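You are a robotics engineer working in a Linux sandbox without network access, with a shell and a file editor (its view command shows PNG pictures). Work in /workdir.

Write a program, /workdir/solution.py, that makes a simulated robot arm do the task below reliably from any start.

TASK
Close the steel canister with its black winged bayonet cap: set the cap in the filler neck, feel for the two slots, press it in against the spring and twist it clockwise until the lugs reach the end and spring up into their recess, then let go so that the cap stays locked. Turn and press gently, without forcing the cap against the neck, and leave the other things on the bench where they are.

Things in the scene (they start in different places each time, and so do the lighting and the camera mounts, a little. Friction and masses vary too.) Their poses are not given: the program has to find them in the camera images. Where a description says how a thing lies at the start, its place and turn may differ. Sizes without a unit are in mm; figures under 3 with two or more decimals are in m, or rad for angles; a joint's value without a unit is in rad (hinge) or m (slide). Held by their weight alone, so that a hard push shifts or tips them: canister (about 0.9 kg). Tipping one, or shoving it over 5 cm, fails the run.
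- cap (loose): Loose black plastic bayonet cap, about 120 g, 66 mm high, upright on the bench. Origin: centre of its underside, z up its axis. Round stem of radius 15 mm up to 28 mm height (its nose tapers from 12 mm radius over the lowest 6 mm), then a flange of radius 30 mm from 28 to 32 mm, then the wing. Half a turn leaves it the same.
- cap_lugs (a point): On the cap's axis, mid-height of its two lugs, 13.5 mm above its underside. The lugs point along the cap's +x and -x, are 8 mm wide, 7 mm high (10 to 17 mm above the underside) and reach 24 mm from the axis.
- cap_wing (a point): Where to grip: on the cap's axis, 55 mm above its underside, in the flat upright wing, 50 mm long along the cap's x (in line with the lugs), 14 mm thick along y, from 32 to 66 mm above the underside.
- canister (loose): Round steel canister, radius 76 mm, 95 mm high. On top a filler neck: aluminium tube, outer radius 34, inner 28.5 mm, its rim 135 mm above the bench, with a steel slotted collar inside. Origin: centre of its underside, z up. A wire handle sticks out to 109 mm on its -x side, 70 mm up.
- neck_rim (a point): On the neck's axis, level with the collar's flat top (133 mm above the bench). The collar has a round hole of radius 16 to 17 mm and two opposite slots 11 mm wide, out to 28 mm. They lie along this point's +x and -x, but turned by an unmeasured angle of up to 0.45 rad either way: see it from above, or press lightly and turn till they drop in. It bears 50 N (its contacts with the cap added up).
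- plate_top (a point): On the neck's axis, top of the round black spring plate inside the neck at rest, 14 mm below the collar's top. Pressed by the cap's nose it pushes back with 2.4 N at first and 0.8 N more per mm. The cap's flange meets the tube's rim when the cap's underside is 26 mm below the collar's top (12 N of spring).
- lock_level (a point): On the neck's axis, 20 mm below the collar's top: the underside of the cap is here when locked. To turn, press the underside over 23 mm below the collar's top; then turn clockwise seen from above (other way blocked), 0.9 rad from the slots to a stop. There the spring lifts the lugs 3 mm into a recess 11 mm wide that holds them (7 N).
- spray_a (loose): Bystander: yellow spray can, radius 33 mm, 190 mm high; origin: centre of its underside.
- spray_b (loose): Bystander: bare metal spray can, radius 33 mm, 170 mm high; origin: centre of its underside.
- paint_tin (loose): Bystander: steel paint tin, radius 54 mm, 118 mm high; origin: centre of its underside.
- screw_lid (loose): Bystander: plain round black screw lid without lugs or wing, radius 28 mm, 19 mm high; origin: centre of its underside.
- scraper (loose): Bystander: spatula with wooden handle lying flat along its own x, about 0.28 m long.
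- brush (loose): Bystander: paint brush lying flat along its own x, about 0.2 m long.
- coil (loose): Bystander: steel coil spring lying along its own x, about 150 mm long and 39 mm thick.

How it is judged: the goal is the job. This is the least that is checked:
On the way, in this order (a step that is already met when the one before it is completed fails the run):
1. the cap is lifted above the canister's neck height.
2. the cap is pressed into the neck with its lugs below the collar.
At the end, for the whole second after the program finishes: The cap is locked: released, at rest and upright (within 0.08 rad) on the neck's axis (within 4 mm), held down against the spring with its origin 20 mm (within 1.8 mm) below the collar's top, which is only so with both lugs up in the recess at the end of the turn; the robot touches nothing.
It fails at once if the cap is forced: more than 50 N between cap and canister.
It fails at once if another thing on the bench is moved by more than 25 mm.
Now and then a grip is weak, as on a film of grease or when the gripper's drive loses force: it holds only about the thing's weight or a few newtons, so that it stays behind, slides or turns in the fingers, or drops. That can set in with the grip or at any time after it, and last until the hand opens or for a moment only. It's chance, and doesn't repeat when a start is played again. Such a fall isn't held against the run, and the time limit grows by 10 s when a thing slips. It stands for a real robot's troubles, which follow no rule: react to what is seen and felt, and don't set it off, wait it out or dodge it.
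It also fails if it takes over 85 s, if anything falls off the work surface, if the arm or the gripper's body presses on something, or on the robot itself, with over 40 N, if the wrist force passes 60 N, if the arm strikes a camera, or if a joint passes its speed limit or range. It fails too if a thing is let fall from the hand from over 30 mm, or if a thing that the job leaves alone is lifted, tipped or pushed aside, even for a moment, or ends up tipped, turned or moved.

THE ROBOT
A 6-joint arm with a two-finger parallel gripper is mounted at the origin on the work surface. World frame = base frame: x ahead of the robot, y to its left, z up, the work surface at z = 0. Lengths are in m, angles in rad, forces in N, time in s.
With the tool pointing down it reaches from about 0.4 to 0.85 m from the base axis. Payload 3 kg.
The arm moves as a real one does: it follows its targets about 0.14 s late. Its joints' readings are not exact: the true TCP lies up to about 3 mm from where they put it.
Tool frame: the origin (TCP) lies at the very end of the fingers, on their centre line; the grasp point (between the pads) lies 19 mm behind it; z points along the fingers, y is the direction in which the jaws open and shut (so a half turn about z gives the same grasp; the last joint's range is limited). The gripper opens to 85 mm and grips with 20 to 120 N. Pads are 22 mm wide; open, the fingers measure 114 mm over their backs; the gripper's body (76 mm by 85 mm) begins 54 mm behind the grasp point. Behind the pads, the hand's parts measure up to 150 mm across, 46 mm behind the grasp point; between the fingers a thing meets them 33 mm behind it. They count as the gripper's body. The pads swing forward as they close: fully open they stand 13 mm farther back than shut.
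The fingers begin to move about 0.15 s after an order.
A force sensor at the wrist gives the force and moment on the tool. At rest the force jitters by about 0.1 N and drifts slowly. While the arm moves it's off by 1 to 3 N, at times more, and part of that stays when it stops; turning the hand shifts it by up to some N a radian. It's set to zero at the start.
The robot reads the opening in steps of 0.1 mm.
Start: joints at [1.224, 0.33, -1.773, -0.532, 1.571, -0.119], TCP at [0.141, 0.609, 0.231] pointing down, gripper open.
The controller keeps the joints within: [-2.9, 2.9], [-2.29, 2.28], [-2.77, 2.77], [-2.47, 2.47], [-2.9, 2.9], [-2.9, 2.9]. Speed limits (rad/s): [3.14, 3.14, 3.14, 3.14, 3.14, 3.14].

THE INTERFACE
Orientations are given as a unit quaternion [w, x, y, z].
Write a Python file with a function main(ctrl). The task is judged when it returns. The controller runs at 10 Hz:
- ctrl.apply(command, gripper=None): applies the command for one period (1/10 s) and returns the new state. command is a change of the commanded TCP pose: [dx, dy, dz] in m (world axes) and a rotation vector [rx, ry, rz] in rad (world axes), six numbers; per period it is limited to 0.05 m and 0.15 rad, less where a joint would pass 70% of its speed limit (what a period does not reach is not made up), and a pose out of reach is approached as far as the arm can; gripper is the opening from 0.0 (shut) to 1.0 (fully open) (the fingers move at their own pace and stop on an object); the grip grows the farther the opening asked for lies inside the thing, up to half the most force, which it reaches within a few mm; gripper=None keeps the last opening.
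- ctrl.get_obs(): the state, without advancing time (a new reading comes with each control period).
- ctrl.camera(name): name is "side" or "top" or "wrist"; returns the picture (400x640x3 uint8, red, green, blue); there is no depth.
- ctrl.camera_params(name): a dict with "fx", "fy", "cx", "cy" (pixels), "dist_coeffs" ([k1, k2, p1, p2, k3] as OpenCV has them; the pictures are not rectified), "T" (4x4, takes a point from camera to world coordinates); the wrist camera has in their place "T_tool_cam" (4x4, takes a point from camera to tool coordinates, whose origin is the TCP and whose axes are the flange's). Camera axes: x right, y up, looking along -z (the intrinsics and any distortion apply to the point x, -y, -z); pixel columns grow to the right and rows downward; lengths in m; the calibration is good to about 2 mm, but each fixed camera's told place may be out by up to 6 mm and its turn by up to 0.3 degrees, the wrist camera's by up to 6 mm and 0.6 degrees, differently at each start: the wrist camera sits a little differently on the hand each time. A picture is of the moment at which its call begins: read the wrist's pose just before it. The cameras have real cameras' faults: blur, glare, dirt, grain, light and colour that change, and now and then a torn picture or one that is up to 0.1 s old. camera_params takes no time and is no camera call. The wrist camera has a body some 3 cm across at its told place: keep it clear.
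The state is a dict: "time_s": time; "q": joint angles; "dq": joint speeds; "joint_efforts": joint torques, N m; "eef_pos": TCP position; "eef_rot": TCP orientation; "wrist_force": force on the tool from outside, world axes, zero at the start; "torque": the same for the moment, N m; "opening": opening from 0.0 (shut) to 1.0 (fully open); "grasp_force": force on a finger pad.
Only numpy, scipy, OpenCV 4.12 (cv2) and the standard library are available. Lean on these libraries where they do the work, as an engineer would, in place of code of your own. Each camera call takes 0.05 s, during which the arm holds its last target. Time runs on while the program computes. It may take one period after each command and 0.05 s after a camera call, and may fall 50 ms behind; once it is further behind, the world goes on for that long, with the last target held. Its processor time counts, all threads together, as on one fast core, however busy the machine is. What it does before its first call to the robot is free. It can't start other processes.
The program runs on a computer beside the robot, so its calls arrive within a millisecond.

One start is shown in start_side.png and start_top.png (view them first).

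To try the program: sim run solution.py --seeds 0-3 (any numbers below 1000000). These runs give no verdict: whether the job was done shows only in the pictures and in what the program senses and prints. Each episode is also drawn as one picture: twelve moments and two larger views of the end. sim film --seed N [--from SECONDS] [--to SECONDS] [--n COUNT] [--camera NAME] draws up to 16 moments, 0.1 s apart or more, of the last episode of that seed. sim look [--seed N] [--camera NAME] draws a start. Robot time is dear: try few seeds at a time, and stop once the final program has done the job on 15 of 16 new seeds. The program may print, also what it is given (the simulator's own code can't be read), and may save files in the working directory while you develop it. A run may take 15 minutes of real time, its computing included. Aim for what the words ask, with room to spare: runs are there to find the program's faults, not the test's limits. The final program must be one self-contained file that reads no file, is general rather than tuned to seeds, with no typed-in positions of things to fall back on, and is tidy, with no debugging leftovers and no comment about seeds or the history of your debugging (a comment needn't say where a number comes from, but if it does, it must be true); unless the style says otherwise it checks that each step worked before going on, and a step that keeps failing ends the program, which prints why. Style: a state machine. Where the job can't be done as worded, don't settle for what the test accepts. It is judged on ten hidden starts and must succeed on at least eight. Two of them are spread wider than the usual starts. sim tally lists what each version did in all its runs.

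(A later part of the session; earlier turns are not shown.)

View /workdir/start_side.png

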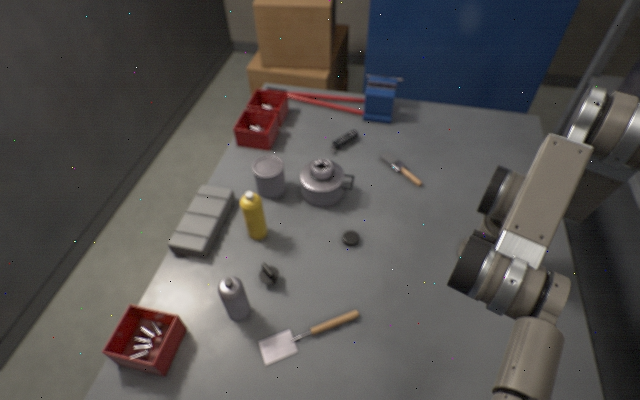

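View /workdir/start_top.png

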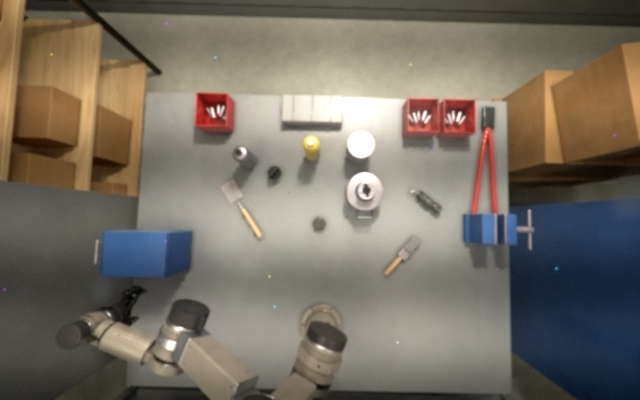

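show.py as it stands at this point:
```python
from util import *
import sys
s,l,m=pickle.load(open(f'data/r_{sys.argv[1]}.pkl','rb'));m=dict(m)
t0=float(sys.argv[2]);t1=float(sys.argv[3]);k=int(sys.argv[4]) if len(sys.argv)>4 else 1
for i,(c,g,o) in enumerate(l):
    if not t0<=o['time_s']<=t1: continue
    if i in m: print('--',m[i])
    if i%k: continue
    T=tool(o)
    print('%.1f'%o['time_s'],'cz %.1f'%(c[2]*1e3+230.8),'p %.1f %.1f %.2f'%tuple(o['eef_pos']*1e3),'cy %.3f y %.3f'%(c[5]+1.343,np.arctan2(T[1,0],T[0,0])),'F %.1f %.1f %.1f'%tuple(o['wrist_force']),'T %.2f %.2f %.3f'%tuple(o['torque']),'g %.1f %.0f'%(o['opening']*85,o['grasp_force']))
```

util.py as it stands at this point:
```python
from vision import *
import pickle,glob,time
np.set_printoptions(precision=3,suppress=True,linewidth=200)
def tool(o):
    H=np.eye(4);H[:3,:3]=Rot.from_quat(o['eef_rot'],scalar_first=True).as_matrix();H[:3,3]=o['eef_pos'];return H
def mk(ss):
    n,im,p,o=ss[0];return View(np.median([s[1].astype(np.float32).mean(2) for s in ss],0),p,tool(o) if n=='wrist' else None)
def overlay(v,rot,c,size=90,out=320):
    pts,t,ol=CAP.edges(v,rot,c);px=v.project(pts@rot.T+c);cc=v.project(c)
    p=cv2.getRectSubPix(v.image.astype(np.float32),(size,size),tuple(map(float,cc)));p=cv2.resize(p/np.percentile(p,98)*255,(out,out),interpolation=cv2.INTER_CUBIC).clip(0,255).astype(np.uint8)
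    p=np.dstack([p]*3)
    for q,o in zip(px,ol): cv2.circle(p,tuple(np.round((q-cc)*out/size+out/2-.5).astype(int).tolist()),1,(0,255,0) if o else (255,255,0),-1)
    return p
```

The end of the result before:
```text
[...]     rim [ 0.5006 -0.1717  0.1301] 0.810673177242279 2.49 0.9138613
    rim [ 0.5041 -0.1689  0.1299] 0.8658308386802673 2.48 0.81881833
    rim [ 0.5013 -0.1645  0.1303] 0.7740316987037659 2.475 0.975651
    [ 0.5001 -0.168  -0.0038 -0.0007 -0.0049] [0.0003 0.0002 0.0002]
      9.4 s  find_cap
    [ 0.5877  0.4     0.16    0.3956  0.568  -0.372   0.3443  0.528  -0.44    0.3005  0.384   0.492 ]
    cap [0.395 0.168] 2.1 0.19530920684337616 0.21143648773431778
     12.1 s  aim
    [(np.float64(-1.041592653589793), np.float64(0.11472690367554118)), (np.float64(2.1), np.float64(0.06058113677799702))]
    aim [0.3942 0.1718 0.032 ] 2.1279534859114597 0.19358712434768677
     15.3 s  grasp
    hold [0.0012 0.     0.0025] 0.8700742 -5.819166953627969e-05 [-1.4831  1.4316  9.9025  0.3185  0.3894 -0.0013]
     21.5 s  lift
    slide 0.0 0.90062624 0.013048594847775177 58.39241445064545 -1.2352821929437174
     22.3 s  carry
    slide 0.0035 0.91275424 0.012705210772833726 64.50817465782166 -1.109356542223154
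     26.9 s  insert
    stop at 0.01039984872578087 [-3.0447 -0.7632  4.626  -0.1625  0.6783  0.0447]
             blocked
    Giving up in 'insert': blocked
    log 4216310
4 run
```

```bash
cd /workdir; python3 show.py 4127338 15.3 19.6 ; python3 show.py 4127338 30.8 39; python3 show.py 4216310 19.6 31 2
```

```text
15.3 cz 45.6 p 534.8 176.4 55.08 cy 0.058 y 0.058 F 0.9 0.7 -0.2 T 0.02 -0.01 0.006 g 26.0 0
15.4 cz 41.4 p 534.9 176.4 49.58 cy 0.058 y 0.058 F 0.2 1.1 0.2 T 0.03 0.01 -0.012 g 26.0 0
15.5 cz 38.5 p 534.2 175.9 44.43 cy 0.058 y 0.057 F 0.2 0.7 -0.3 T 0.03 -0.01 -0.010 g 26.0 0
15.6 cz 37.1 p 533.7 175.6 40.73 cy 0.058 y 0.057 F 0.1 0.9 0.1 T 0.03 -0.01 -0.003 g 26.0 0
15.7 cz 37.1 p 533.4 175.5 38.66 cy 0.058 y 0.057 F 0.2 0.9 -0.1 T 0.03 0.00 -0.020 g 26.0 0
15.8 cz 37.1 p 533.2 175.5 37.92 cy 0.058 y 0.057 F -0.0 1.2 0.2 T 0.02 0.01 -0.010 g 26.0 0
15.9 cz 37.1 p 533.2 175.5 37.73 cy 0.058 y 0.057 F 0.2 1.1 0.3 T 0.02 0.02 -0.009 g 26.0 0
16.0 cz 37.1 p 533.1 175.5 37.70 cy 0.058 y 0.057 F 0.1 1.1 0.3 T 0.04 -0.00 0.002 g 26.0 0
16.1 cz 36.6 p 533.0 175.5 37.58 cy 0.058 y 0.057 F 0.1 1.1 0.2 T 0.02 -0.01 0.001 g 26.0 0
16.2 cz 36.1 p 532.6 175.4 37.21 cy 0.058 y 0.057 F -0.3 1.1 0.1 T 0.03 0.01 -0.005 g 26.0 0
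16.3 cz 35.6 p 532.2 175.3 36.73 cy 0.058 y 0.057 F 0.1 0.8 -0.0 T 0.03 0.01 -0.011 g 26.0 0
16.4 cz 35.1 p 531.9 175.3 36.23 cy 0.058 y 0.057 F -0.0 1.0 0.2 T 0.02 0.01 -0.007 g 26.0 0
16.5 cz 34.6 p 531.6 175.2 35.73 cy 0.058 y 0.057 F 0.2 1.0 0.1 T 0.03 -0.01 -0.012 g 26.0 0
16.6 cz 34.1 p 531.6 175.2 35.24 cy 0.058 y 0.056 F 0.5 1.1 0.1 T 0.03 -0.01 -0.015 g 26.0 0
16.7 cz 33.6 p 531.5 175.2 34.70 cy 0.058 y 0.056 F 0.2 1.2 0.1 T 0.03 -0.02 -0.003 g 26.0 0
16.8 cz 33.1 p 531.5 175.2 34.17 cy 0.058 y 0.056 F 0.1 1.1 0.2 T 0.03 -0.01 -0.004 g 26.0 0
16.9 cz 32.6 p 531.4 175.1 33.59 cy 0.058 y 0.056 F 0.2 1.0 0.3 T 0.02 0.00 -0.004 g 26.0 0
17.0 cz 32.1 p 531.3 175.1 32.97 cy 0.058 y 0.055 F 0.5 1.1 0.3 T 0.03 -0.00 -0.003 g 26.0 0
17.1 cz 31.6 p 531.2 175.1 32.33 cy 0.058 y 0.055 F -0.0 1.0 0.2 T 0.04 -0.00 -0.013 g 26.0 0
17.2 cz 31.1 p 530.9 175.3 31.60 cy 0.058 y 0.056 F 0.3 0.9 0.3 T 0.01 -0.00 0.000 g 26.0 0
17.3 cz 30.6 p 530.5 176.0 30.89 cy 0.058 y 0.057 F 0.3 1.4 0.4 T 0.02 -0.03 -0.019 g 26.0 0
17.4 cz 30.1 p 530.7 176.3 30.77 cy 0.058 y 0.057 F -2.4 -1.4 14.3 T -0.54 0.52 -0.015 g 26.0 7
17.5 cz 32.1 p 530.8 176.3 30.75 cy 0.058 y 0.057 F -3.6 -1.0 18.2 T -0.48 0.80 -0.017 g 26.0 9
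17.6 cz 32.8 p 530.8 176.3 30.74 cy 0.058 y 0.057 F -3.6 -1.1 18.1 T -0.48 0.80 -0.024 g 26.0 9
17.7 cz 33.5 p 530.8 176.3 30.74 cy 0.058 y 0.057 F -3.6 -1.0 18.2 T -0.49 0.78 -0.015 g 26.0 9
17.8 cz 34.2 p 530.8 176.3 30.75 cy 0.058 y 0.057 F -3.6 -1.0 18.2 T -0.48 0.79 -0.017 g 26.0 9
17.9 cz 34.9 p 530.8 176.3 30.77 cy 0.058 y 0.057 F -1.3 0.2 11.9 T -0.24 0.32 -0.012 g 26.0 6
18.0 cz 35.6 p 530.6 176.3 30.87 cy 0.058 y 0.057 F 1.6 1.3 3.9 T 0.04 -0.27 0.002 g 26.0 2
18.1 cz 36.2 p 530.3 176.3 31.20 cy 0.058 y 0.057 F 0.3 1.0 -0.1 T 0.03 -0.00 -0.006 g 26.0 0
18.2 cz 36.8 p 531.6 176.5 33.39 cy 0.058 y 0.057 F 0.6 0.9 -0.2 T 0.03 -0.02 -0.011 g 26.0 0
18.3 cz 36.6 p 532.7 176.7 35.19 cy 0.058 y 0.058 F 0.6 0.9 -0.5 T 0.03 -0.03 -0.011 g 26.0 0
18.4 cz 35.9 p 533.2 176.8 36.03 cy 0.058 y 0.060 F 0.2 1.0 0.2 T 0.03 -0.01 -0.008 g 26.0 0
18.5 cz 35.2 p 533.3 176.5 36.04 cy 0.058 y 0.061 F 0.5 0.9 -0.0 T 0.04 -0.02 0.003 g 26.0 0
18.6 cz 34.5 p 533.7 175.4 36.04 cy 0.058 y 0.060 F 0.1 1.2 0.1 T 0.02 0.00 0.001 g 26.0 0
18.7 cz 33.8 p 534.1 174.6 36.16 cy 0.058 y 0.059 F -0.1 1.0 -0.7 T 0.02 0.02 -0.008 g 26.0 0
18.8 cz 33.8 p 535.5 174.4 37.54 cy 0.058 y 0.058 F 0.3 1.2 0.0 T 0.04 -0.01 -0.019 g 26.0 0
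18.9 cz 33.8 p 534.9 174.1 37.32 cy 0.058 y 0.058 F 0.2 1.1 0.1 T 0.03 0.01 -0.001 g 20.1 0
19.0 cz 33.8 p 534.6 174.0 37.27 cy 0.058 y 0.058 F 1.2 1.1 3.9 T -0.00 -0.27 -0.026 g 12.9 59
19.1 cz 33.8 p 534.4 173.9 37.25 cy 0.058 y 0.058 F 1.6 1.3 6.8 T 0.04 -0.37 0.003 g 12.9 59
19.2 cz 33.8 p 534.6 173.9 37.21 cy 0.058 y 0.058 F -1.3 1.0 15.1 T -0.11 0.32 -0.014 g 12.9 61
19.3 cz 33.8 p 534.6 174.0 37.21 cy 0.058 y 0.058 F -1.4 0.8 15.4 T -0.11 0.36 -0.008 g 12.9 61
-- lift
19.6 cz 35.3 p 534.5 174.0 37.21 cy 0.058 y 0.058 F -1.4 0.8 15.3 T -0.11 0.35 -0.023 g 12.9 61
30.9 cz 151.5 p 586.5 -128.1 145.60 cy -1.332 y -1.308 F -3.1 1.7 8.8 T 0.10 0.89 0.035 g 12.9 60
31.0 cz 151.5 p 586.6 -128.1 145.66 cy -1.347 y -1.323 F -3.5 1.5 8.8 T 0.09 0.89 0.066 g 12.9 60
31.1 cz 151.5 p 586.7 -128.1 145.76 cy -1.362 y -1.338 F -1.5 1.6 8.0 T 0.04 0.53 0.146 g 12.9 60
31.2 cz 151.5 p 586.7 -128.1 145.82 cy -1.377 y -1.353 F 0.1 1.1 8.0 T -0.03 0.14 0.181 g 12.9 60
31.3 cz 151.5 p 586.7 -128.1 145.77 cy -1.318 y -1.361 F 0.4 1.0 7.8 T -0.05 0.09 0.177 g 12.9 60
-- seat
31.4 cz 152.0 p 586.8 -128.1 145.85 cy -1.318 y -1.341 F 1.2 0.7 9.1 T -0.11 -0.09 -0.043 g 12.9 60
31.5 cz 152.5 p 586.7 -128.1 145.85 cy -1.318 y -1.329 F 1.1 0.9 9.1 T -0.06 -0.03 -0.056 g 12.9 60
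31.6 cz 153.0 p 586.7 -128.1 146.22 cy -1.318 y -1.325 F 1.5 0.3 8.9 T -0.11 -0.13 -0.044 g 12.9 60
31.7 cz 153.5 p 586.7 -128.1 146.83 cy -1.318 y -1.324 F 2.0 0.8 8.5 T -0.11 -0.23 -0.035 g 12.9 60
31.8 cz 154.0 p 586.7 -128.1 147.34 cy -1.318 y -1.324 F 2.6 0.7 7.7 T -0.14 -0.38 -0.049 g 12.9 60
31.9 cz 154.5 p 586.7 -128.1 147.88 cy -1.318 y -1.324 F 2.9 0.4 7.3 T -0.17 -0.44 -0.035 g 12.9 60
32.0 cz 155.0 p 586.6 -128.1 148.36 cy -1.318 y -1.324 F 3.6 0.3 7.1 T -0.22 -0.57 -0.041 g 12.9 60
32.1 cz 155.5 p 586.6 -128.0 148.84 cy -1.318 y -1.324 F 3.7 0.1 6.8 T -0.23 -0.66 -0.036 g 12.9 60
32.2 cz 156.0 p 586.6 -128.0 149.32 cy -1.318 y -1.324 F 4.1 0.1 6.2 T -0.26 -0.73 -0.025 g 12.9 60
32.3 cz 156.5 p 586.5 -128.0 149.78 cy -1.318 y -1.324 F 4.4 -0.1 5.7 T -0.28 -0.81 -0.025 g 12.9 60
32.4 cz 157.0 p 586.3 -127.9 150.07 cy -1.318 y -1.324 F 4.1 0.8 -0.4 T -0.26 -0.81 -0.023 g 12.9 59
32.5 cz 157.0 p 585.5 -127.7 150.43 cy -1.298 y -1.322 F 1.0 0.7 -11.6 T -0.50 -0.16 -0.022 g 12.9 58
32.6 cz 156.9 p 586.2 -127.7 152.14 cy -1.278 y -1.307 F 1.0 0.6 -14.5 T -0.21 -0.08 -0.015 g 12.9 58
32.7 cz 156.2 p 587.6 -127.4 154.10 cy -1.258 y -1.287 F 1.6 1.2 -13.7 T -0.02 -0.09 -0.027 g 12.9 58
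32.8 cz 155.5 p 588.4 -127.0 154.85 cy -1.238 y -1.266 F 1.2 1.4 -13.3 T 0.01 -0.10 -0.019 g 12.9 58
32.9 cz 154.8 p 588.4 -126.8 154.87 cy -1.218 y -1.246 F 0.9 1.3 -14.0 T 0.01 -0.05 -0.018 g 12.9 58
33.0 cz 154.1 p 588.4 -126.8 154.85 cy -1.198 y -1.225 F 0.7 1.1 -14.0 T -0.02 -0.06 -0.027 g 12.9 58
33.1 cz 153.4 p 588.9 -127.0 155.33 cy -1.178 y -1.204 F 0.6 1.2 -13.8 T 0.05 -0.03 -0.016 g 12.9 58
33.2 cz 152.7 p 590.0 -127.4 156.57 cy -1.158 y -1.183 F 2.0 1.2 -12.4 T -0.08 -0.24 -0.015 g 12.9 59
33.3 cz 152.0 p 588.7 -127.0 155.26 cy -1.138 y -1.163 F 1.1 0.9 -13.9 T -0.01 0.01 -0.020 g 12.9 59
33.4 cz 151.3 p 587.6 -126.5 154.04 cy -1.118 y -1.142 F 1.4 1.0 -14.3 T 0.03 -0.05 -0.035 g 12.9 59
33.5 cz 150.6 p 586.7 -126.3 153.17 cy -1.098 y -1.121 F 0.4 1.6 -14.3 T 0.02 -0.02 -0.027 g 12.9 59
33.6 cz 149.9 p 586.3 -126.1 152.77 cy -1.078 y -1.101 F 0.8 1.3 -14.2 T 0.02 -0.03 -0.010 g 12.9 59
33.7 cz 149.2 p 586.2 -126.8 152.79 cy -1.058 y -1.081 F 1.4 1.2 -13.6 T -0.01 -0.00 -0.009 g 12.9 59
33.8 cz 148.5 p 586.2 -128.2 153.09 cy -1.038 y -1.062 F 0.9 1.6 -12.8 T 0.01 0.03 -0.023 g 12.9 59
33.9 cz 148.5 p 586.1 -129.1 151.90 cy -1.193 y -1.059 F 1.4 1.4 -14.5 T -0.02 -0.02 0.016 g 12.9 59
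19.8 cz 31.8 p 394.6 170.6 31.06 cy 2.128 y 2.127 F 3.9 0.3 16.4 T 0.10 -0.75 -0.005 g 26.0 8
20.0 cz 33.1 p 392.9 170.6 31.36 cy 2.128 y 2.125 F -0.2 -0.7 -0.2 T -0.03 0.03 -0.006 g 26.0 0
20.2 cz 34.0 p 391.8 172.6 33.26 cy 2.128 y 2.127 F -0.1 -0.5 0.0 T -0.01 0.02 -0.005 g 26.0 0
20.4 cz 33.8 p 391.1 172.8 33.47 cy 2.128 y 2.127 F -0.3 -0.6 0.0 T -0.03 0.01 -0.013 g 26.0 0
20.6 cz 33.7 p 392.2 173.1 33.54 cy 2.128 y 2.127 F 0.0 -0.5 0.4 T -0.04 -0.00 0.013 g 26.0 0
20.8 cz 33.3 p 394.5 173.6 34.15 cy 2.128 y 2.130 F -0.2 -0.7 -0.2 T -0.05 0.01 0.001 g 26.0 0
21.0 cz 33.0 p 395.6 172.3 34.37 cy 2.128 y 2.130 F -0.3 -0.7 0.2 T -0.03 0.03 0.000 g 26.0 0
21.2 cz 33.0 p 396.3 171.2 34.46 cy 2.128 y 2.129 F -1.9 0.7 10.6 T 0.29 0.47 0.001 g 13.0 60
21.4 cz 33.0 p 396.3 171.2 34.48 cy 2.128 y 2.129 F -1.7 0.8 9.8 T 0.27 0.38 0.003 g 13.0 60
-- lift
21.7 cz 34.5 p 396.3 171.2 34.47 cy 2.128 y 2.129 F -1.7 0.8 9.8 T 0.28 0.38 0.012 g 13.0 60
21.9 cz 42.3 p 396.0 171.1 36.59 cy 2.128 y 2.129 F -0.2 -0.3 -1.8 T -0.02 0.01 -0.004 g 13.0 58
22.1 cz 47.0 p 397.0 170.9 44.55 cy 2.128 y 2.128 F -0.0 -0.0 -1.6 T -0.03 0.01 -0.007 g 13.0 58
22.3 cz 47.0 p 397.3 170.8 47.68 cy 2.128 y 2.128 F -0.2 -0.2 -1.5 T -0.01 0.00 -0.002 g 13.0 58
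-- carry
22.7 cz 75.2 p 396.7 170.6 56.02 cy 2.128 y 2.128 F -0.1 0.0 -2.3 T -0.03 -0.01 -0.008 g 13.0 58
22.9 cz 141.0 p 394.4 170.1 93.91 cy 2.128 y 2.128 F -0.8 -1.1 -2.1 T -0.02 0.01 0.016 g 13.7 13
23.1 cz 206.8 p 396.1 170.5 161.15 cy 2.128 y 2.128 F 0.7 -0.1 -2.0 T -0.04 0.01 -0.002 g 12.7 64
23.3 cz 235.1 p 395.0 170.2 213.54 cy 2.128 y 2.128 F -1.5 -0.3 -0.9 T -0.04 0.02 -0.006 g 12.7 64
23.5 cz 235.1 p 395.4 166.6 231.36 cy 2.028 y 2.102 F -0.3 0.3 -0.9 T 0.01 0.02 0.001 g 12.7 64
23.7 cz 235.1 p 401.3 149.4 233.72 cy 1.796 y 1.958 F -1.7 0.3 -2.9 T 0.00 0.03 0.001 g 12.7 64
23.9 cz 235.1 p 410.9 120.0 234.47 cy 1.530 y 1.713 F -0.8 0.9 -1.6 T -0.01 0.00 -0.011 g 12.7 65
24.1 cz 235.1 p 419.6 88.1 235.39 cy 1.264 y 1.449 F 0.4 -0.1 -1.6 T -0.03 -0.01 -0.005 g 12.7 65
24.3 cz 235.1 p 428.7 56.1 235.82 cy 0.999 y 1.184 F -0.0 0.1 -1.4 T -0.02 -0.01 -0.002 g 12.7 65
24.5 cz 235.1 p 437.4 24.3 234.72 cy 0.733 y 0.918 F 1.1 0.3 -3.4 T -0.01 -0.03 0.013 g 12.7 65
24.7 cz 235.1 p 447.4 -7.6 235.04 cy 0.467 y 0.652 F 0.8 -0.2 -1.7 T -0.03 -0.03 0.011 g 12.7 65
24.9 cz 235.1 p 457.2 -39.5 235.15 cy 0.202 y 0.387 F 1.1 -0.9 -1.4 T -0.01 -0.05 -0.002 g 12.7 65
25.1 cz 235.1 p 467.1 -71.5 235.34 cy -0.064 y 0.121 F 1.1 0.6 -2.1 T -0.03 -0.08 -0.024 g 12.7 65
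25.3 cz 235.1 p 477.0 -103.4 235.52 cy -0.330 y -0.145 F 1.6 -0.5 -1.3 T -0.02 -0.06 -0.025 g 12.7 65
25.5 cz 235.1 p 486.8 -135.0 235.77 cy -0.562 y -0.406 F 2.1 -1.1 -1.7 T -0.07 -0.08 -0.055 g 12.7 65
25.7 cz 235.1 p 493.9 -157.5 236.23 cy -0.662 y -0.590 F 2.2 -1.0 -1.3 T -0.08 -0.06 -0.053 g 12.7 65
25.9 cz 235.1 p 496.7 -165.3 235.88 cy -0.662 y -0.653 F 1.2 -0.8 -1.3 T -0.06 -0.07 -0.042 g 12.7 65
26.2 cz 224.0 p 500.8 -167.8 234.81 cy -0.662 y -0.661 F 0.7 -0.4 -1.3 T -0.04 -0.03 -0.043 g 12.7 65
26.4 cz 198.2 p 501.3 -168.1 218.78 cy -0.662 y -0.661 F 1.5 -1.2 -1.7 T -0.04 -0.07 -0.051 g 12.7 65
26.6 cz 179.7 p 501.2 -168.1 194.56 cy -0.662 y -0.661 F 0.9 -0.7 -2.4 T -0.05 -0.05 -0.040 g 12.7 65
26.8 cz 176.0 p 500.5 -167.7 180.30 cy -0.662 y -0.661 F 0.4 -1.2 -1.6 T -0.05 -0.05 -0.036 g 12.7 65
-- insert
27.0 cz 176.0 p 499.7 -167.3 177.27 cy -0.662 y -0.661 F 1.3 -0.8 -1.6 T -0.05 -0.06 -0.050 g 12.7 65
27.2 cz 176.0 p 499.0 -166.9 176.51 cy -0.662 y -0.661 F 1.1 -0.7 -1.3 T -0.05 -0.06 -0.041 g 12.7 65
27.4 cz 176.0 p 498.8 -166.8 176.28 cy -0.662 y -0.661 F 1.1 -1.0 -1.4 T -0.05 -0.06 -0.043 g 12.7 65
27.6 cz 174.0 p 498.9 -167.6 176.30 cy -0.662 y -0.662 F 1.1 -1.3 -1.1 T -0.08 -0.05 -0.031 g 12.7 65
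27.8 cz 172.0 p 499.0 -167.6 174.07 cy -0.662 y -0.662 F 0.9 -0.9 -1.7 T -0.07 -0.05 -0.041 g 12.7 65
28.0 cz 170.0 p 499.0 -167.6 171.89 cy -0.662 y -0.662 F 1.1 -0.9 -1.1 T -0.04 -0.06 -0.036 g 12.7 65
28.2 cz 168.0 p 498.9 -167.6 169.85 cy -0.662 y -0.664 F 1.0 -0.8 -1.3 T -0.06 -0.06 -0.043 g 12.7 65
28.4 cz 166.0 p 499.0 -167.6 167.85 cy -0.662 y -0.664 F 1.2 -0.9 -1.2 T -0.04 -0.05 -0.026 g 12.7 65
28.6 cz 164.0 p 498.9 -167.6 165.83 cy -0.662 y -0.664 F 0.6 -0.8 -1.2 T -0.03 -0.06 -0.028 g 12.7 65
28.8 cz 162.0 p 499.0 -167.5 163.84 cy -0.662 y -0.665 F 0.6 -1.0 -1.2 T -0.08 -0.07 -0.061 g 12.7 65
29.0 cz 160.0 p 499.4 -166.4 161.87 cy -0.662 y -0.662 F -0.4 -2.3 -1.0 T -0.40 0.26 -0.007 g 12.7 65
29.2 cz 158.0 p 499.4 -166.5 159.84 cy -0.662 y -0.663 F -0.0 -2.4 -0.9 T -0.35 0.23 -0.001 g 12.7 65
29.4 cz 156.0 p 499.5 -166.6 158.03 cy -0.662 y -0.663 F -1.8 -1.9 2.4 T -0.23 0.56 0.007 g 12.7 65
```

```bash
cd /workdir; python3 -c "import matplotlib; print(matplotlib.__version__)"; cat > show2.py <<'E'
from util import *
import sys
s,l,m=pickle.load(open(f'data/r_{sys.argv[1]}.pkl','rb'));m=dict(m)
t0=float(sys.argv[2]);t1=float(sys.argv[3]);k=int(sys.argv[4]) if len(sys.argv)>4 else 1
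np.set_printoptions(precision=1,suppress=True,linewidth=200,floatmode='fixed')
p0=s[0][3]['eef_pos']
for i,(c,g,o) in enumerate(l):
    if not t0<=o['time_s']<=t1: continue
    if i in m: print('--',m[i])
    if i%k: continue
    print('%.1f'%o['time_s'],(c[:3]+p0)*1e3,(o['eef_pos']-c[:3]-p0)*1e3,o['q'][:5]*1e3,o['joint_efforts'][:5],'%.1f'%o['wrist_force'][2])
E
python3 show2.py 4127338 13 20.3;python3 show2.py 4127338 23.3 34 3
```

```text
13.1 [516.1 172.5 110.3] [ 1.9  3.8 30.3] [  192.1   334.0 -2155.8  -920.7  1570.8] [ -8.1  -1.6   3.0 -14.9  -0.0] -0.4
13.2 [516.1 172.5 102.0] [ 1.5  3.7 19.4] [  192.1   385.5 -2173.2  -989.2  1570.8] [ -8.2  -6.7   2.4 -13.8   0.0] -1.0
13.3 [516.1 172.5 102.0] [1.3 3.7 8.2] [  192.1   417.0 -2182.0 -1029.5  1570.8] [ -9.4 -10.6   1.3 -13.3  -0.0] -0.5
13.4 [516.1 172.5 102.0] [0.7 3.6 3.8] [  192.1   429.0 -2186.8 -1046.6  1570.8] [-17.3  -7.9   0.6 -13.1  -0.0] -0.1
13.5 [516.1 172.5 102.0] [0.3 2.9 2.2] [  191.0   432.6 -2189.5 -1052.7  1570.8] [-15.6  -6.6   0.3 -13.3   0.0] -0.0
-- grasp
13.7 [520.0 173.3  95.8] [-3.6  0.1  6.1] [  187.3   437.8 -2191.7 -1058.5  1570.8] [-15.7   0.7   9.0 -13.6  -0.0] 0.8
13.8 [527.7 174.8  83.3] [-11.3  -1.6  11.3] [  186.9   457.5 -2190.2 -1070.5  1570.8] [-16.1   3.4  35.3 -14.8  -0.0] -0.0
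13.9 [531.6 175.5  77.0] [-10.1  -1.6   8.4] [  186.6   492.7 -2176.3 -1090.7  1570.8] [-15.3  -5.7  31.2 -13.6  -0.0] -0.3
14.0 [531.6 175.5  77.0] [-5.6 -0.8  1.5] [  186.5   520.0 -2163.8 -1105.5  1570.8] [-15.2 -12.5  30.8 -13.4  -0.0] -0.3
14.1 [531.6 175.5  77.0] [-2.7 -0.3 -0.2] [  186.4   530.4 -2156.7 -1111.5  1570.8] [-15.3 -10.2  30.2 -13.2   0.0] -0.0
14.2 [532.3 175.6  77.0] [-2.0 -0.1 -0.2] [  186.4   533.2 -2153.4 -1113.2  1570.8] [-15.6  -8.8  30.4 -13.2  -0.0] 0.1
14.3 [532.8 175.6  77.0] [-1.3  0.1  0.2] [  186.5   534.4 -2150.7 -1113.2  1570.8] [-15.9  -8.7  30.3 -12.4  -0.0] -0.2
14.4 [532.8 175.6  77.0] [-0.4  0.3  0.5] [  186.4   535.2 -2148.6 -1113.1  1570.8] [-16.4  -8.8  30.2 -11.1  -0.0] 0.2
14.5 [532.8 175.6  77.0] [-0.0  0.3  0.7] [  186.4   535.4 -2147.8 -1113.1  1570.8] [-16.7  -8.9  30.3 -10.0  -0.0] 0.3
14.6 [532.8 175.6  77.0] [0.2 0.4 0.8] [  186.5   535.6 -2147.3 -1113.2  1570.8] [-17.0  -8.8  30.4  -9.1   0.0] 0.2
14.7 [532.8 175.6  75.6] [0.1 0.4 1.9] [  186.5   536.2 -2147.2 -1113.2  1570.8] [-17.4  -7.5  30.1 -10.3  -0.0] 0.1
14.8 [532.8 175.6  72.7] [-0.3  0.3  3.2] [  186.4   539.5 -2147.2 -1114.1  1570.8] [-17.7  -7.5  28.5 -14.5  -0.0] 0.2
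14.9 [532.8 175.6  68.4] [0.3 0.4 5.5] [  186.4   546.7 -2147.2 -1123.0  1570.8] [-18.1  -6.4  25.2 -13.7  -0.0] 0.2
15.0 [532.8 175.6  62.7] [0.8 0.5 7.8] [  186.4   558.1 -2147.2 -1135.6  1570.8] [-18.4  -6.0  20.1 -13.9  -0.0] 0.1
15.1 [532.8 175.6  57.0] [1.3 0.6 8.8] [  186.4   573.3 -2147.2 -1152.0  1570.8] [-18.7  -6.9  13.8 -13.9   0.0] -0.3
15.2 [532.8 175.6  51.3] [1.8 0.7 9.3] [  186.4   590.1 -2147.2 -1169.7  1570.8] [-19.0  -7.4   7.3 -13.9  -0.0] 0.1
15.3 [532.8 175.6  45.6] [2.0 0.7 9.5] [  186.5   607.5 -2147.2 -1187.6  1570.8] [-19.4  -7.8   0.9 -13.9  -0.0] -0.2
15.4 [532.8 175.6  41.3] [2.1 0.8 8.3] [  186.4   624.5 -2147.2 -1204.7  1570.8] [-19.7  -9.3  -4.9 -13.7  -0.0] 0.2
15.5 [532.8 175.6  38.4] [1.4 0.2 6.0] [  185.7   638.7 -2148.7 -1218.9  1570.8] [-15.2 -10.5  -2.3 -13.6  -0.0] -0.3
15.6 [532.8 175.6  37.0] [ 0.9 -0.0  3.7] [  185.4   648.9 -2149.6 -1228.9  1570.8] [-15.4 -11.1  -2.7 -13.4  -0.0] 0.1
15.7 [532.8 175.6  37.0] [ 0.6 -0.1  1.7] [  185.5   654.8 -2150.0 -1234.7  1570.8] [-14.3 -11.8  -2.8 -13.3  -0.0] -0.1
15.8 [532.8 175.6  37.0] [ 0.5 -0.1  0.9] [  185.4   656.8 -2150.3 -1236.7  1570.8] [-13.4 -11.2  -3.0 -13.3  -0.0] 0.2
15.9 [532.8 175.6  37.0] [ 0.4 -0.1  0.7] [  185.4   657.3 -2150.4 -1237.3  1570.8] [-12.3 -10.9  -3.1 -13.3   0.0] 0.3
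16.0 [532.8 175.6  37.0] [ 0.4 -0.2  0.7] [  185.4   657.4 -2150.5 -1237.5  1570.8] [-11.3 -10.8  -3.1 -13.3  -0.0] 0.3
16.1 [532.3 175.6  36.5] [ 0.8 -0.2  1.1] [  185.4   657.6 -2150.8 -1237.8  1570.8] [-10.1 -10.5  -3.2 -13.4   0.0] 0.2
16.2 [531.8 175.6  36.0] [ 0.9 -0.2  1.2] [  185.4   658.3 -2152.0 -1239.5  1570.8] [ -8.4 -10.6  -3.2 -13.4   0.0] 0.1
16.3 [531.4 175.6  35.5] [ 0.8 -0.3  1.2] [  185.4   659.3 -2153.3 -1241.8  1570.8] [ -6.7 -10.6  -3.2 -13.4  -0.0] -0.0
16.4 [531.2 175.7  35.0] [ 0.6 -0.5  1.2] [  185.4   660.4 -2154.5 -1244.1  1570.8] [ -4.6 -10.6  -3.2 -13.4   0.0] 0.2
16.5 [531.1 175.8  34.5] [ 0.5 -0.6  1.2] [  185.4   661.7 -2155.2 -1246.1  1570.8] [ -2.3 -10.5  -3.2 -13.4   0.0] 0.1
16.6 [531.1 175.9  34.0] [ 0.4 -0.7  1.2] [  185.4   663.2 -2155.4 -1247.8  1570.8] [  0.3 -10.6  -3.2 -13.3   0.0] 0.1
16.7 [531.1 176.0  33.5] [ 0.4 -0.8  1.2] [  185.4   664.8 -2155.5 -1249.4  1570.8] [  3.1 -10.6  -2.9 -13.3  -0.0] 0.1
16.8 [531.1 176.2  33.0] [ 0.3 -1.0  1.2] [  185.4   666.4 -2155.4 -1250.8  1570.8] [  6.3 -10.7  -2.1 -13.4   0.0] 0.2
16.9 [531.2 176.3  32.5] [ 0.2 -1.1  1.1] [  185.4   668.0 -2155.4 -1252.1  1570.8] [  9.7 -10.6  -0.8 -13.3  -0.0] 0.3
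17.0 [531.3 176.4  32.0] [-0.0 -1.3  1.0] [  185.4   669.6 -2155.5 -1253.5  1570.8] [ 13.4 -10.7   1.3 -13.3  -0.0] 0.3
17.1 [531.4 176.6  31.5] [-0.3 -1.4  0.8] [  185.4   671.3 -2155.4 -1254.7  1570.8] [ 17.4 -10.7   4.4 -13.3   0.0] 0.2
17.2 [531.6 176.7  31.0] [-0.7 -1.4  0.6] [  185.9   673.1 -2155.5 -1255.8  1570.8] [ 15.7 -10.8   8.6 -13.3   0.0] 0.3
17.3 [531.9 176.8  30.5] [-1.4 -0.8  0.4] [  187.2   674.8 -2155.4 -1256.8  1570.8] [ 15.4 -10.7  14.3 -13.3   0.0] 0.4
17.4 [532.3 176.6  30.0] [-1.6 -0.3  0.8] [  187.7   676.1 -2155.4 -1259.2  1570.7] [ 16.3  -4.5  20.0 -10.6   0.0] 14.3
17.5 [532.3 176.6  32.0] [-1.5 -0.3 -1.3] [  187.7   676.6 -2155.3 -1260.3  1570.7] [ 15.9 -11.8  22.1  -8.2  -0.0] 18.2
17.6 [532.5 176.4  32.7] [-1.8 -0.0 -2.0] [  187.7   676.6 -2155.4 -1260.3  1570.7] [ 15.0 -34.0  22.9  -2.9   0.0] 18.1
17.7 [532.8 176.1  33.4] [-2.1  0.3 -2.7] [  187.7   676.6 -2155.4 -1260.3  1570.7] [ 13.1 -48.0  24.4   1.7  -0.0] 18.2
17.8 [533.1 175.8  34.1] [-2.4  0.5 -3.3] [  187.7   676.5 -2155.4 -1260.2  1570.7] [ 11.2 -60.5  26.2   6.0  -0.0] 18.2
17.9 [533.4 175.5  34.8] [-2.7  0.8 -4.0] [  187.7   675.8 -2154.5 -1257.4  1570.7] [  9.2 -62.9  24.0   4.1   0.0] 11.9
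18.0 [533.7 175.3  35.5] [-3.2  1.0 -4.6] [  187.7   674.5 -2154.1 -1254.0  1570.8] [  7.3 -67.2  25.3   3.3   0.0] 3.9
18.1 [534.1 175.0  36.2] [-3.8  1.3 -5.0] [  187.7   672.0 -2153.2 -1248.2  1570.8] [  3.0 -71.3  28.3   1.8   0.0] -0.1
18.2 [534.6 174.7  36.7] [-3.0  1.7 -3.3] [  187.7   667.4 -2150.5 -1243.0  1570.8] [ -2.4 -69.7  27.6   2.2   0.0] -0.2
18.3 [534.6 174.4  36.5] [-1.9  2.3 -1.3] [  187.7   663.9 -2148.4 -1239.2  1570.8] [ -8.7 -68.9  27.5   2.0   0.0] -0.5
18.4 [534.2 174.0  35.8] [-1.0  2.8  0.2] [  187.7   662.5 -2147.5 -1238.1  1570.8] [-15.6 -68.7  27.4   1.7   0.0] 0.2
18.5 [533.6 173.6  35.1] [-0.3  2.9  0.9] [  187.1   662.4 -2147.6 -1238.1  1570.8] [-16.0 -64.5  23.5  -1.7  -0.0] -0.0
18.6 [533.1 173.2  34.4] [0.6 2.2 1.6] [  185.1   662.4 -2147.5 -1238.1  1570.8] [-15.5 -55.5  15.8  -8.2   0.0] 0.1
18.7 [532.4 173.2  33.7] [1.7 1.4 2.5] [  183.5   662.4 -2147.5 -1238.6  1570.8] [-15.4 -43.0   5.0 -14.8   0.0] -0.7
18.8 [532.4 173.2  33.7] [3.2 1.2 3.8] [  182.7   662.4 -2147.5 -1244.5  1570.8] [-15.4 -30.5  -6.3 -13.1   0.0] 0.0
18.9 [532.4 173.2  33.7] [2.6 0.9 3.6] [  182.3   662.4 -2149.9 -1247.1  1570.8] [-15.5 -20.2  -3.0 -13.4   0.0] 0.1
19.0 [532.4 173.2  33.7] [2.2 0.8 3.6] [  182.3   662.4 -2151.5 -1249.0  1570.8] [-16.3 -10.1  -4.6 -12.2   0.0] 3.9
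19.1 [532.4 173.2  33.7] [2.1 0.7 3.6] [  182.3   662.4 -2152.2 -1250.0  1570.8] [-16.6  -4.0  -6.0 -11.3   0.0] 6.8
19.2 [532.4 173.2  33.7] [2.2 0.7 3.5] [  182.2   662.9 -2152.2 -1251.0  1570.8] [-16.6  -3.8  -6.7 -10.0   0.0] 15.1
19.3 [532.4 173.2  33.7] [2.2 0.8 3.5] [  182.3   663.0 -2152.2 -1251.1  1570.8] [-16.6  -3.6  -6.7 -10.0   0.0] 15.4
-- lift
19.6 [532.4 173.2  35.3] [2.2 0.8 2.0] [  182.3   662.9 -2152.2 -1251.1  1570.8] [-16.6 -15.4  -6.9  -8.1   0.0] 15.3
19.7 [532.4 173.2  38.4] [ 2.2  0.7 -1.2] [  182.3   662.9 -2152.2 -1251.0  1570.8] [-16.6 -53.7  -7.7  -0.7   0.0] 15.4
19.8 [532.4 173.2  43.0] [ 1.2  0.6 -5.6] [  182.3   659.9 -2153.5 -1246.5  1570.8] [-16.7 -75.7  -2.2   2.9   0.1] -1.9
19.9 [532.4 173.2  46.1] [ 0.1  0.4 -5.9] [  182.3   648.0 -2154.7 -1231.8  1570.8] [-17.0 -71.7  -2.4   1.9   0.0] -1.1
20.0 [532.4 173.2  47.7] [ 0.2  0.4 -3.5] [  182.3   635.7 -2154.9 -1220.1  1570.8] [-17.3 -69.2  -2.5   1.9  -0.0] -1.2
20.1 [532.4 173.2  47.7] [ 0.2  0.4 -0.9] [  182.3   627.9 -2155.1 -1212.7  1570.8] [-17.6 -68.2  -2.4   1.7   0.0] -1.2
20.2 [532.4 173.2  47.7] [0.2 0.4 0.1] [  182.3   624.8 -2155.2 -1209.6  1570.8] [-17.9 -68.9  -2.2   1.7   0.0] -1.0
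23.4 [ 586.6 -127.6  175.2] [0.7 0.2 3.5] [ -337.4   362.2 -1931.6  -723.2  1570.8] [-16.7 -10.8   6.4 -13.5   0.0] -1.9
-- insert
23.7 [ 586.5 -127.6  175.2] [0.4 0.4 0.8] [ -337.4   366.4 -1936.7  -732.6  1570.8] [-18.4  -9.0   5.4 -13.6   0.0] -1.0
24.0 [ 586.5 -127.8  174.2] [0.1 0.3 1.7] [ -337.9   366.4 -1937.6  -733.5  1570.8] [-15.2  -3.6   5.3 -13.8   0.0] -1.3
24.3 [ 586.5 -127.6  171.2] [-0.1 -0.3  1.9] [ -338.6   371.9 -1940.6  -741.7  1570.8] [-13.4  -8.6   5.2 -13.7  -0.0] -1.0
24.6 [ 586.6 -127.2  168.2] [-0.1 -0.7  1.9] [ -338.6   378.0 -1943.9  -751.1  1570.8] [ -7.5  -8.7   5.1 -13.7  -0.0] -1.3
24.9 [ 586.6 -126.9  165.2] [-0.2 -1.0  1.9] [ -338.6   384.0 -1947.5  -760.6  1570.8] [  0.6  -8.8   5.0 -13.7   0.0] -1.2
25.2 [ 586.8 -126.5  162.2] [-0.3 -1.3  1.9] [ -338.6   390.2 -1950.7  -770.1  1570.9] [ 11.1  -8.5   4.7 -13.7   0.0] -0.3
25.5 [ 586.8 -126.4  159.2] [-0.1 -0.7  1.9] [ -337.2   396.5 -1953.8  -779.6  1570.8] [ 15.7  -8.9   4.8 -13.7  -0.1] -1.2
25.8 [ 586.8 -127.2  156.2] [-0.0  0.5  1.8] [ -336.5   403.0 -1956.9  -788.8  1570.7] [ 15.2  -9.0   5.3 -14.1   0.0] -0.4
26.1 [ 586.5 -128.1  153.2] [0.6 1.3 2.2] [ -336.5   409.3 -1959.5  -798.6  1570.7] [  7.7  -7.8   4.3 -13.7   0.1] 2.5
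26.4 [ 586.0 -129.0  150.2] [1.0 2.3 2.3] [ -336.5   415.2 -1963.1  -808.6  1570.8] [ -6.4  -6.5   2.6 -12.7   0.1] 4.3
26.7 [ 585.6 -129.9  147.2] [1.3 3.2 2.5] [ -336.5   421.1 -1966.7  -818.6  1570.8] [-16.7  -5.3   1.3 -12.0   0.1] 6.9
27.0 [ 585.3 -130.8  144.8] [1.5 3.8 2.2] [ -337.1   427.1 -1969.8  -828.2  1571.0] [-18.4  -4.9   0.6 -11.6   0.1] 8.8
27.3 [ 585.0 -131.1  143.6] [1.7 3.5 2.1] [ -338.2   430.0 -1971.4  -833.3  1571.1] [-18.6  -4.2  -0.1 -11.2   0.1] 9.9
27.6 [ 585.0 -131.1  142.4] [1.7 3.4 2.3] [ -338.3   432.3 -1972.9  -837.5  1571.1] [-18.7  -3.8  -0.5 -11.0   0.1] 10.8
-- turn
27.9 [ 584.9 -131.0  143.1] [2.1 3.2 1.2] [ -338.4   433.9 -1973.6  -841.3  1570.9] [-18.6  -5.3  -1.1  -9.3   0.1] 18.7
28.2 [ 584.5 -130.7  144.5] [ 2.5  2.9 -0.2] [ -338.4   433.9 -1973.6  -841.3  1570.9] [-17.9 -35.6   0.4  -0.9   0.1] 18.5
28.5 [ 584.0 -130.4  145.9] [ 2.9  2.6 -1.6] [ -338.4   433.9 -1973.6  -841.3  1570.9] [-17.2 -60.7  -0.9   5.1   0.1] 18.7
28.8 [ 583.8 -130.2  147.1] [ 2.8  2.4 -1.8] [ -338.4   430.9 -1973.6  -837.9  1570.9] [-16.4 -60.4  -1.1   5.1   0.0] 9.5
29.1 [ 583.9 -130.1  147.2] [ 2.4  2.4 -1.6] [ -338.4   429.6 -1973.6  -835.8  1570.8] [-15.7 -61.0  -0.1   4.2   0.1] 9.6
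29.4 [ 584.2 -130.1  147.2] [ 1.9  2.4 -1.8] [ -338.4   429.6 -1973.7  -835.2  1570.7] [-14.9 -58.2   2.8   3.9   0.1] 9.8
29.7 [ 584.8 -130.0  147.6] [ 1.0  2.2 -2.5] [ -338.8   429.6 -1973.6  -833.8  1570.7] [-13.9 -56.2   8.7   3.9   0.1] 9.9
30.0 [ 585.7 -129.9  148.3] [-0.5  2.2 -3.9] [ -338.9   429.6 -1973.6  -831.2  1570.6] [-11.4 -54.8  19.6   4.0   0.1] 11.1
30.3 [ 587.3 -129.9  149.7] [-2.2  2.3 -5.5] [ -338.8   429.6 -1971.6  -826.4  1570.6] [ -8.6 -53.9  29.9   4.8   0.1] 14.3
30.6 [ 588.6 -129.9  151.0] [-2.9  2.1 -6.1] [ -338.9   429.6 -1966.2  -818.8  1570.7] [ -5.9 -53.7  33.3   3.1   0.1] 9.2
30.9 [ 589.1 -129.6  151.5] [-2.6  1.5 -5.9] [ -338.8   429.7 -1962.6  -814.8  1570.7] [ -3.3 -54.5  33.4   3.0   0.0] 8.8
31.2 [ 589.1 -129.1  151.5] [-2.4  1.0 -5.6] [ -338.8   429.6 -1961.9  -814.4  1570.8] [ -0.7 -55.8  32.3   3.1   0.1] 8.0
-- seat
31.5 [ 589.1 -128.7  152.5] [-2.3  0.6 -6.6] [ -338.8   429.6 -1961.9  -814.4  1570.8] [  1.2 -65.5  33.1   5.4   0.1] 9.1
31.8 [ 589.0 -128.1  154.0] [-2.3  0.1 -6.6] [ -338.8   426.1 -1960.8  -809.9  1570.8] [  3.8 -62.0  31.0   4.2   0.1] 7.7
32.1 [ 589.0 -127.6  155.5] [-2.4 -0.4 -6.6] [ -338.8   422.7 -1959.6  -805.4  1570.8] [  6.5 -62.6  31.0   4.3   0.1] 6.8
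32.4 [ 589.0 -127.1  157.0] [-2.7 -0.8 -6.9] [ -338.8   419.3 -1958.5  -799.6  1570.8] [ 10.6 -67.8  34.4   3.6   0.1] -0.4
32.7 [ 589.7 -127.0  156.1] [-2.0 -0.3 -2.0] [ -337.1   413.3 -1952.1  -789.1  1570.8] [ 15.6 -75.5  42.1  -1.1   0.1] -13.7
33.0 [ 588.1 -127.6  154.0] [0.4 0.8 0.8] [ -335.9   413.1 -1950.6  -789.1  1570.8] [ 13.3 -73.0  30.6 -14.6   0.1] -14.0
33.3 [ 586.0 -128.1  151.9] [2.7 1.2 3.3] [ -335.9   413.1 -1955.8  -800.8  1570.8] [  1.7 -66.5   9.8 -17.0   0.1] -13.9
33.6 [ 585.0 -129.2  149.8] [1.3 3.1 2.9] [ -335.9   413.1 -1966.7  -811.3  1570.8] [-18.2 -47.2   9.8 -16.9   0.1] -14.2
33.9 [ 585.3 -130.0  148.4] [0.8 0.9 3.5] [ -340.7   415.9 -1968.3  -817.7  1570.8] [-15.2 -17.3   9.0 -16.8   0.1] -14.5
Traceback (most recent call last):
  File "<string>", line 1, in <module>
    import matplotlib; print(matplotlib.__version__)
    ^^^^^^^^^^^^^^^^^
ModuleNotFoundError: No module named 'matplotlib'
```

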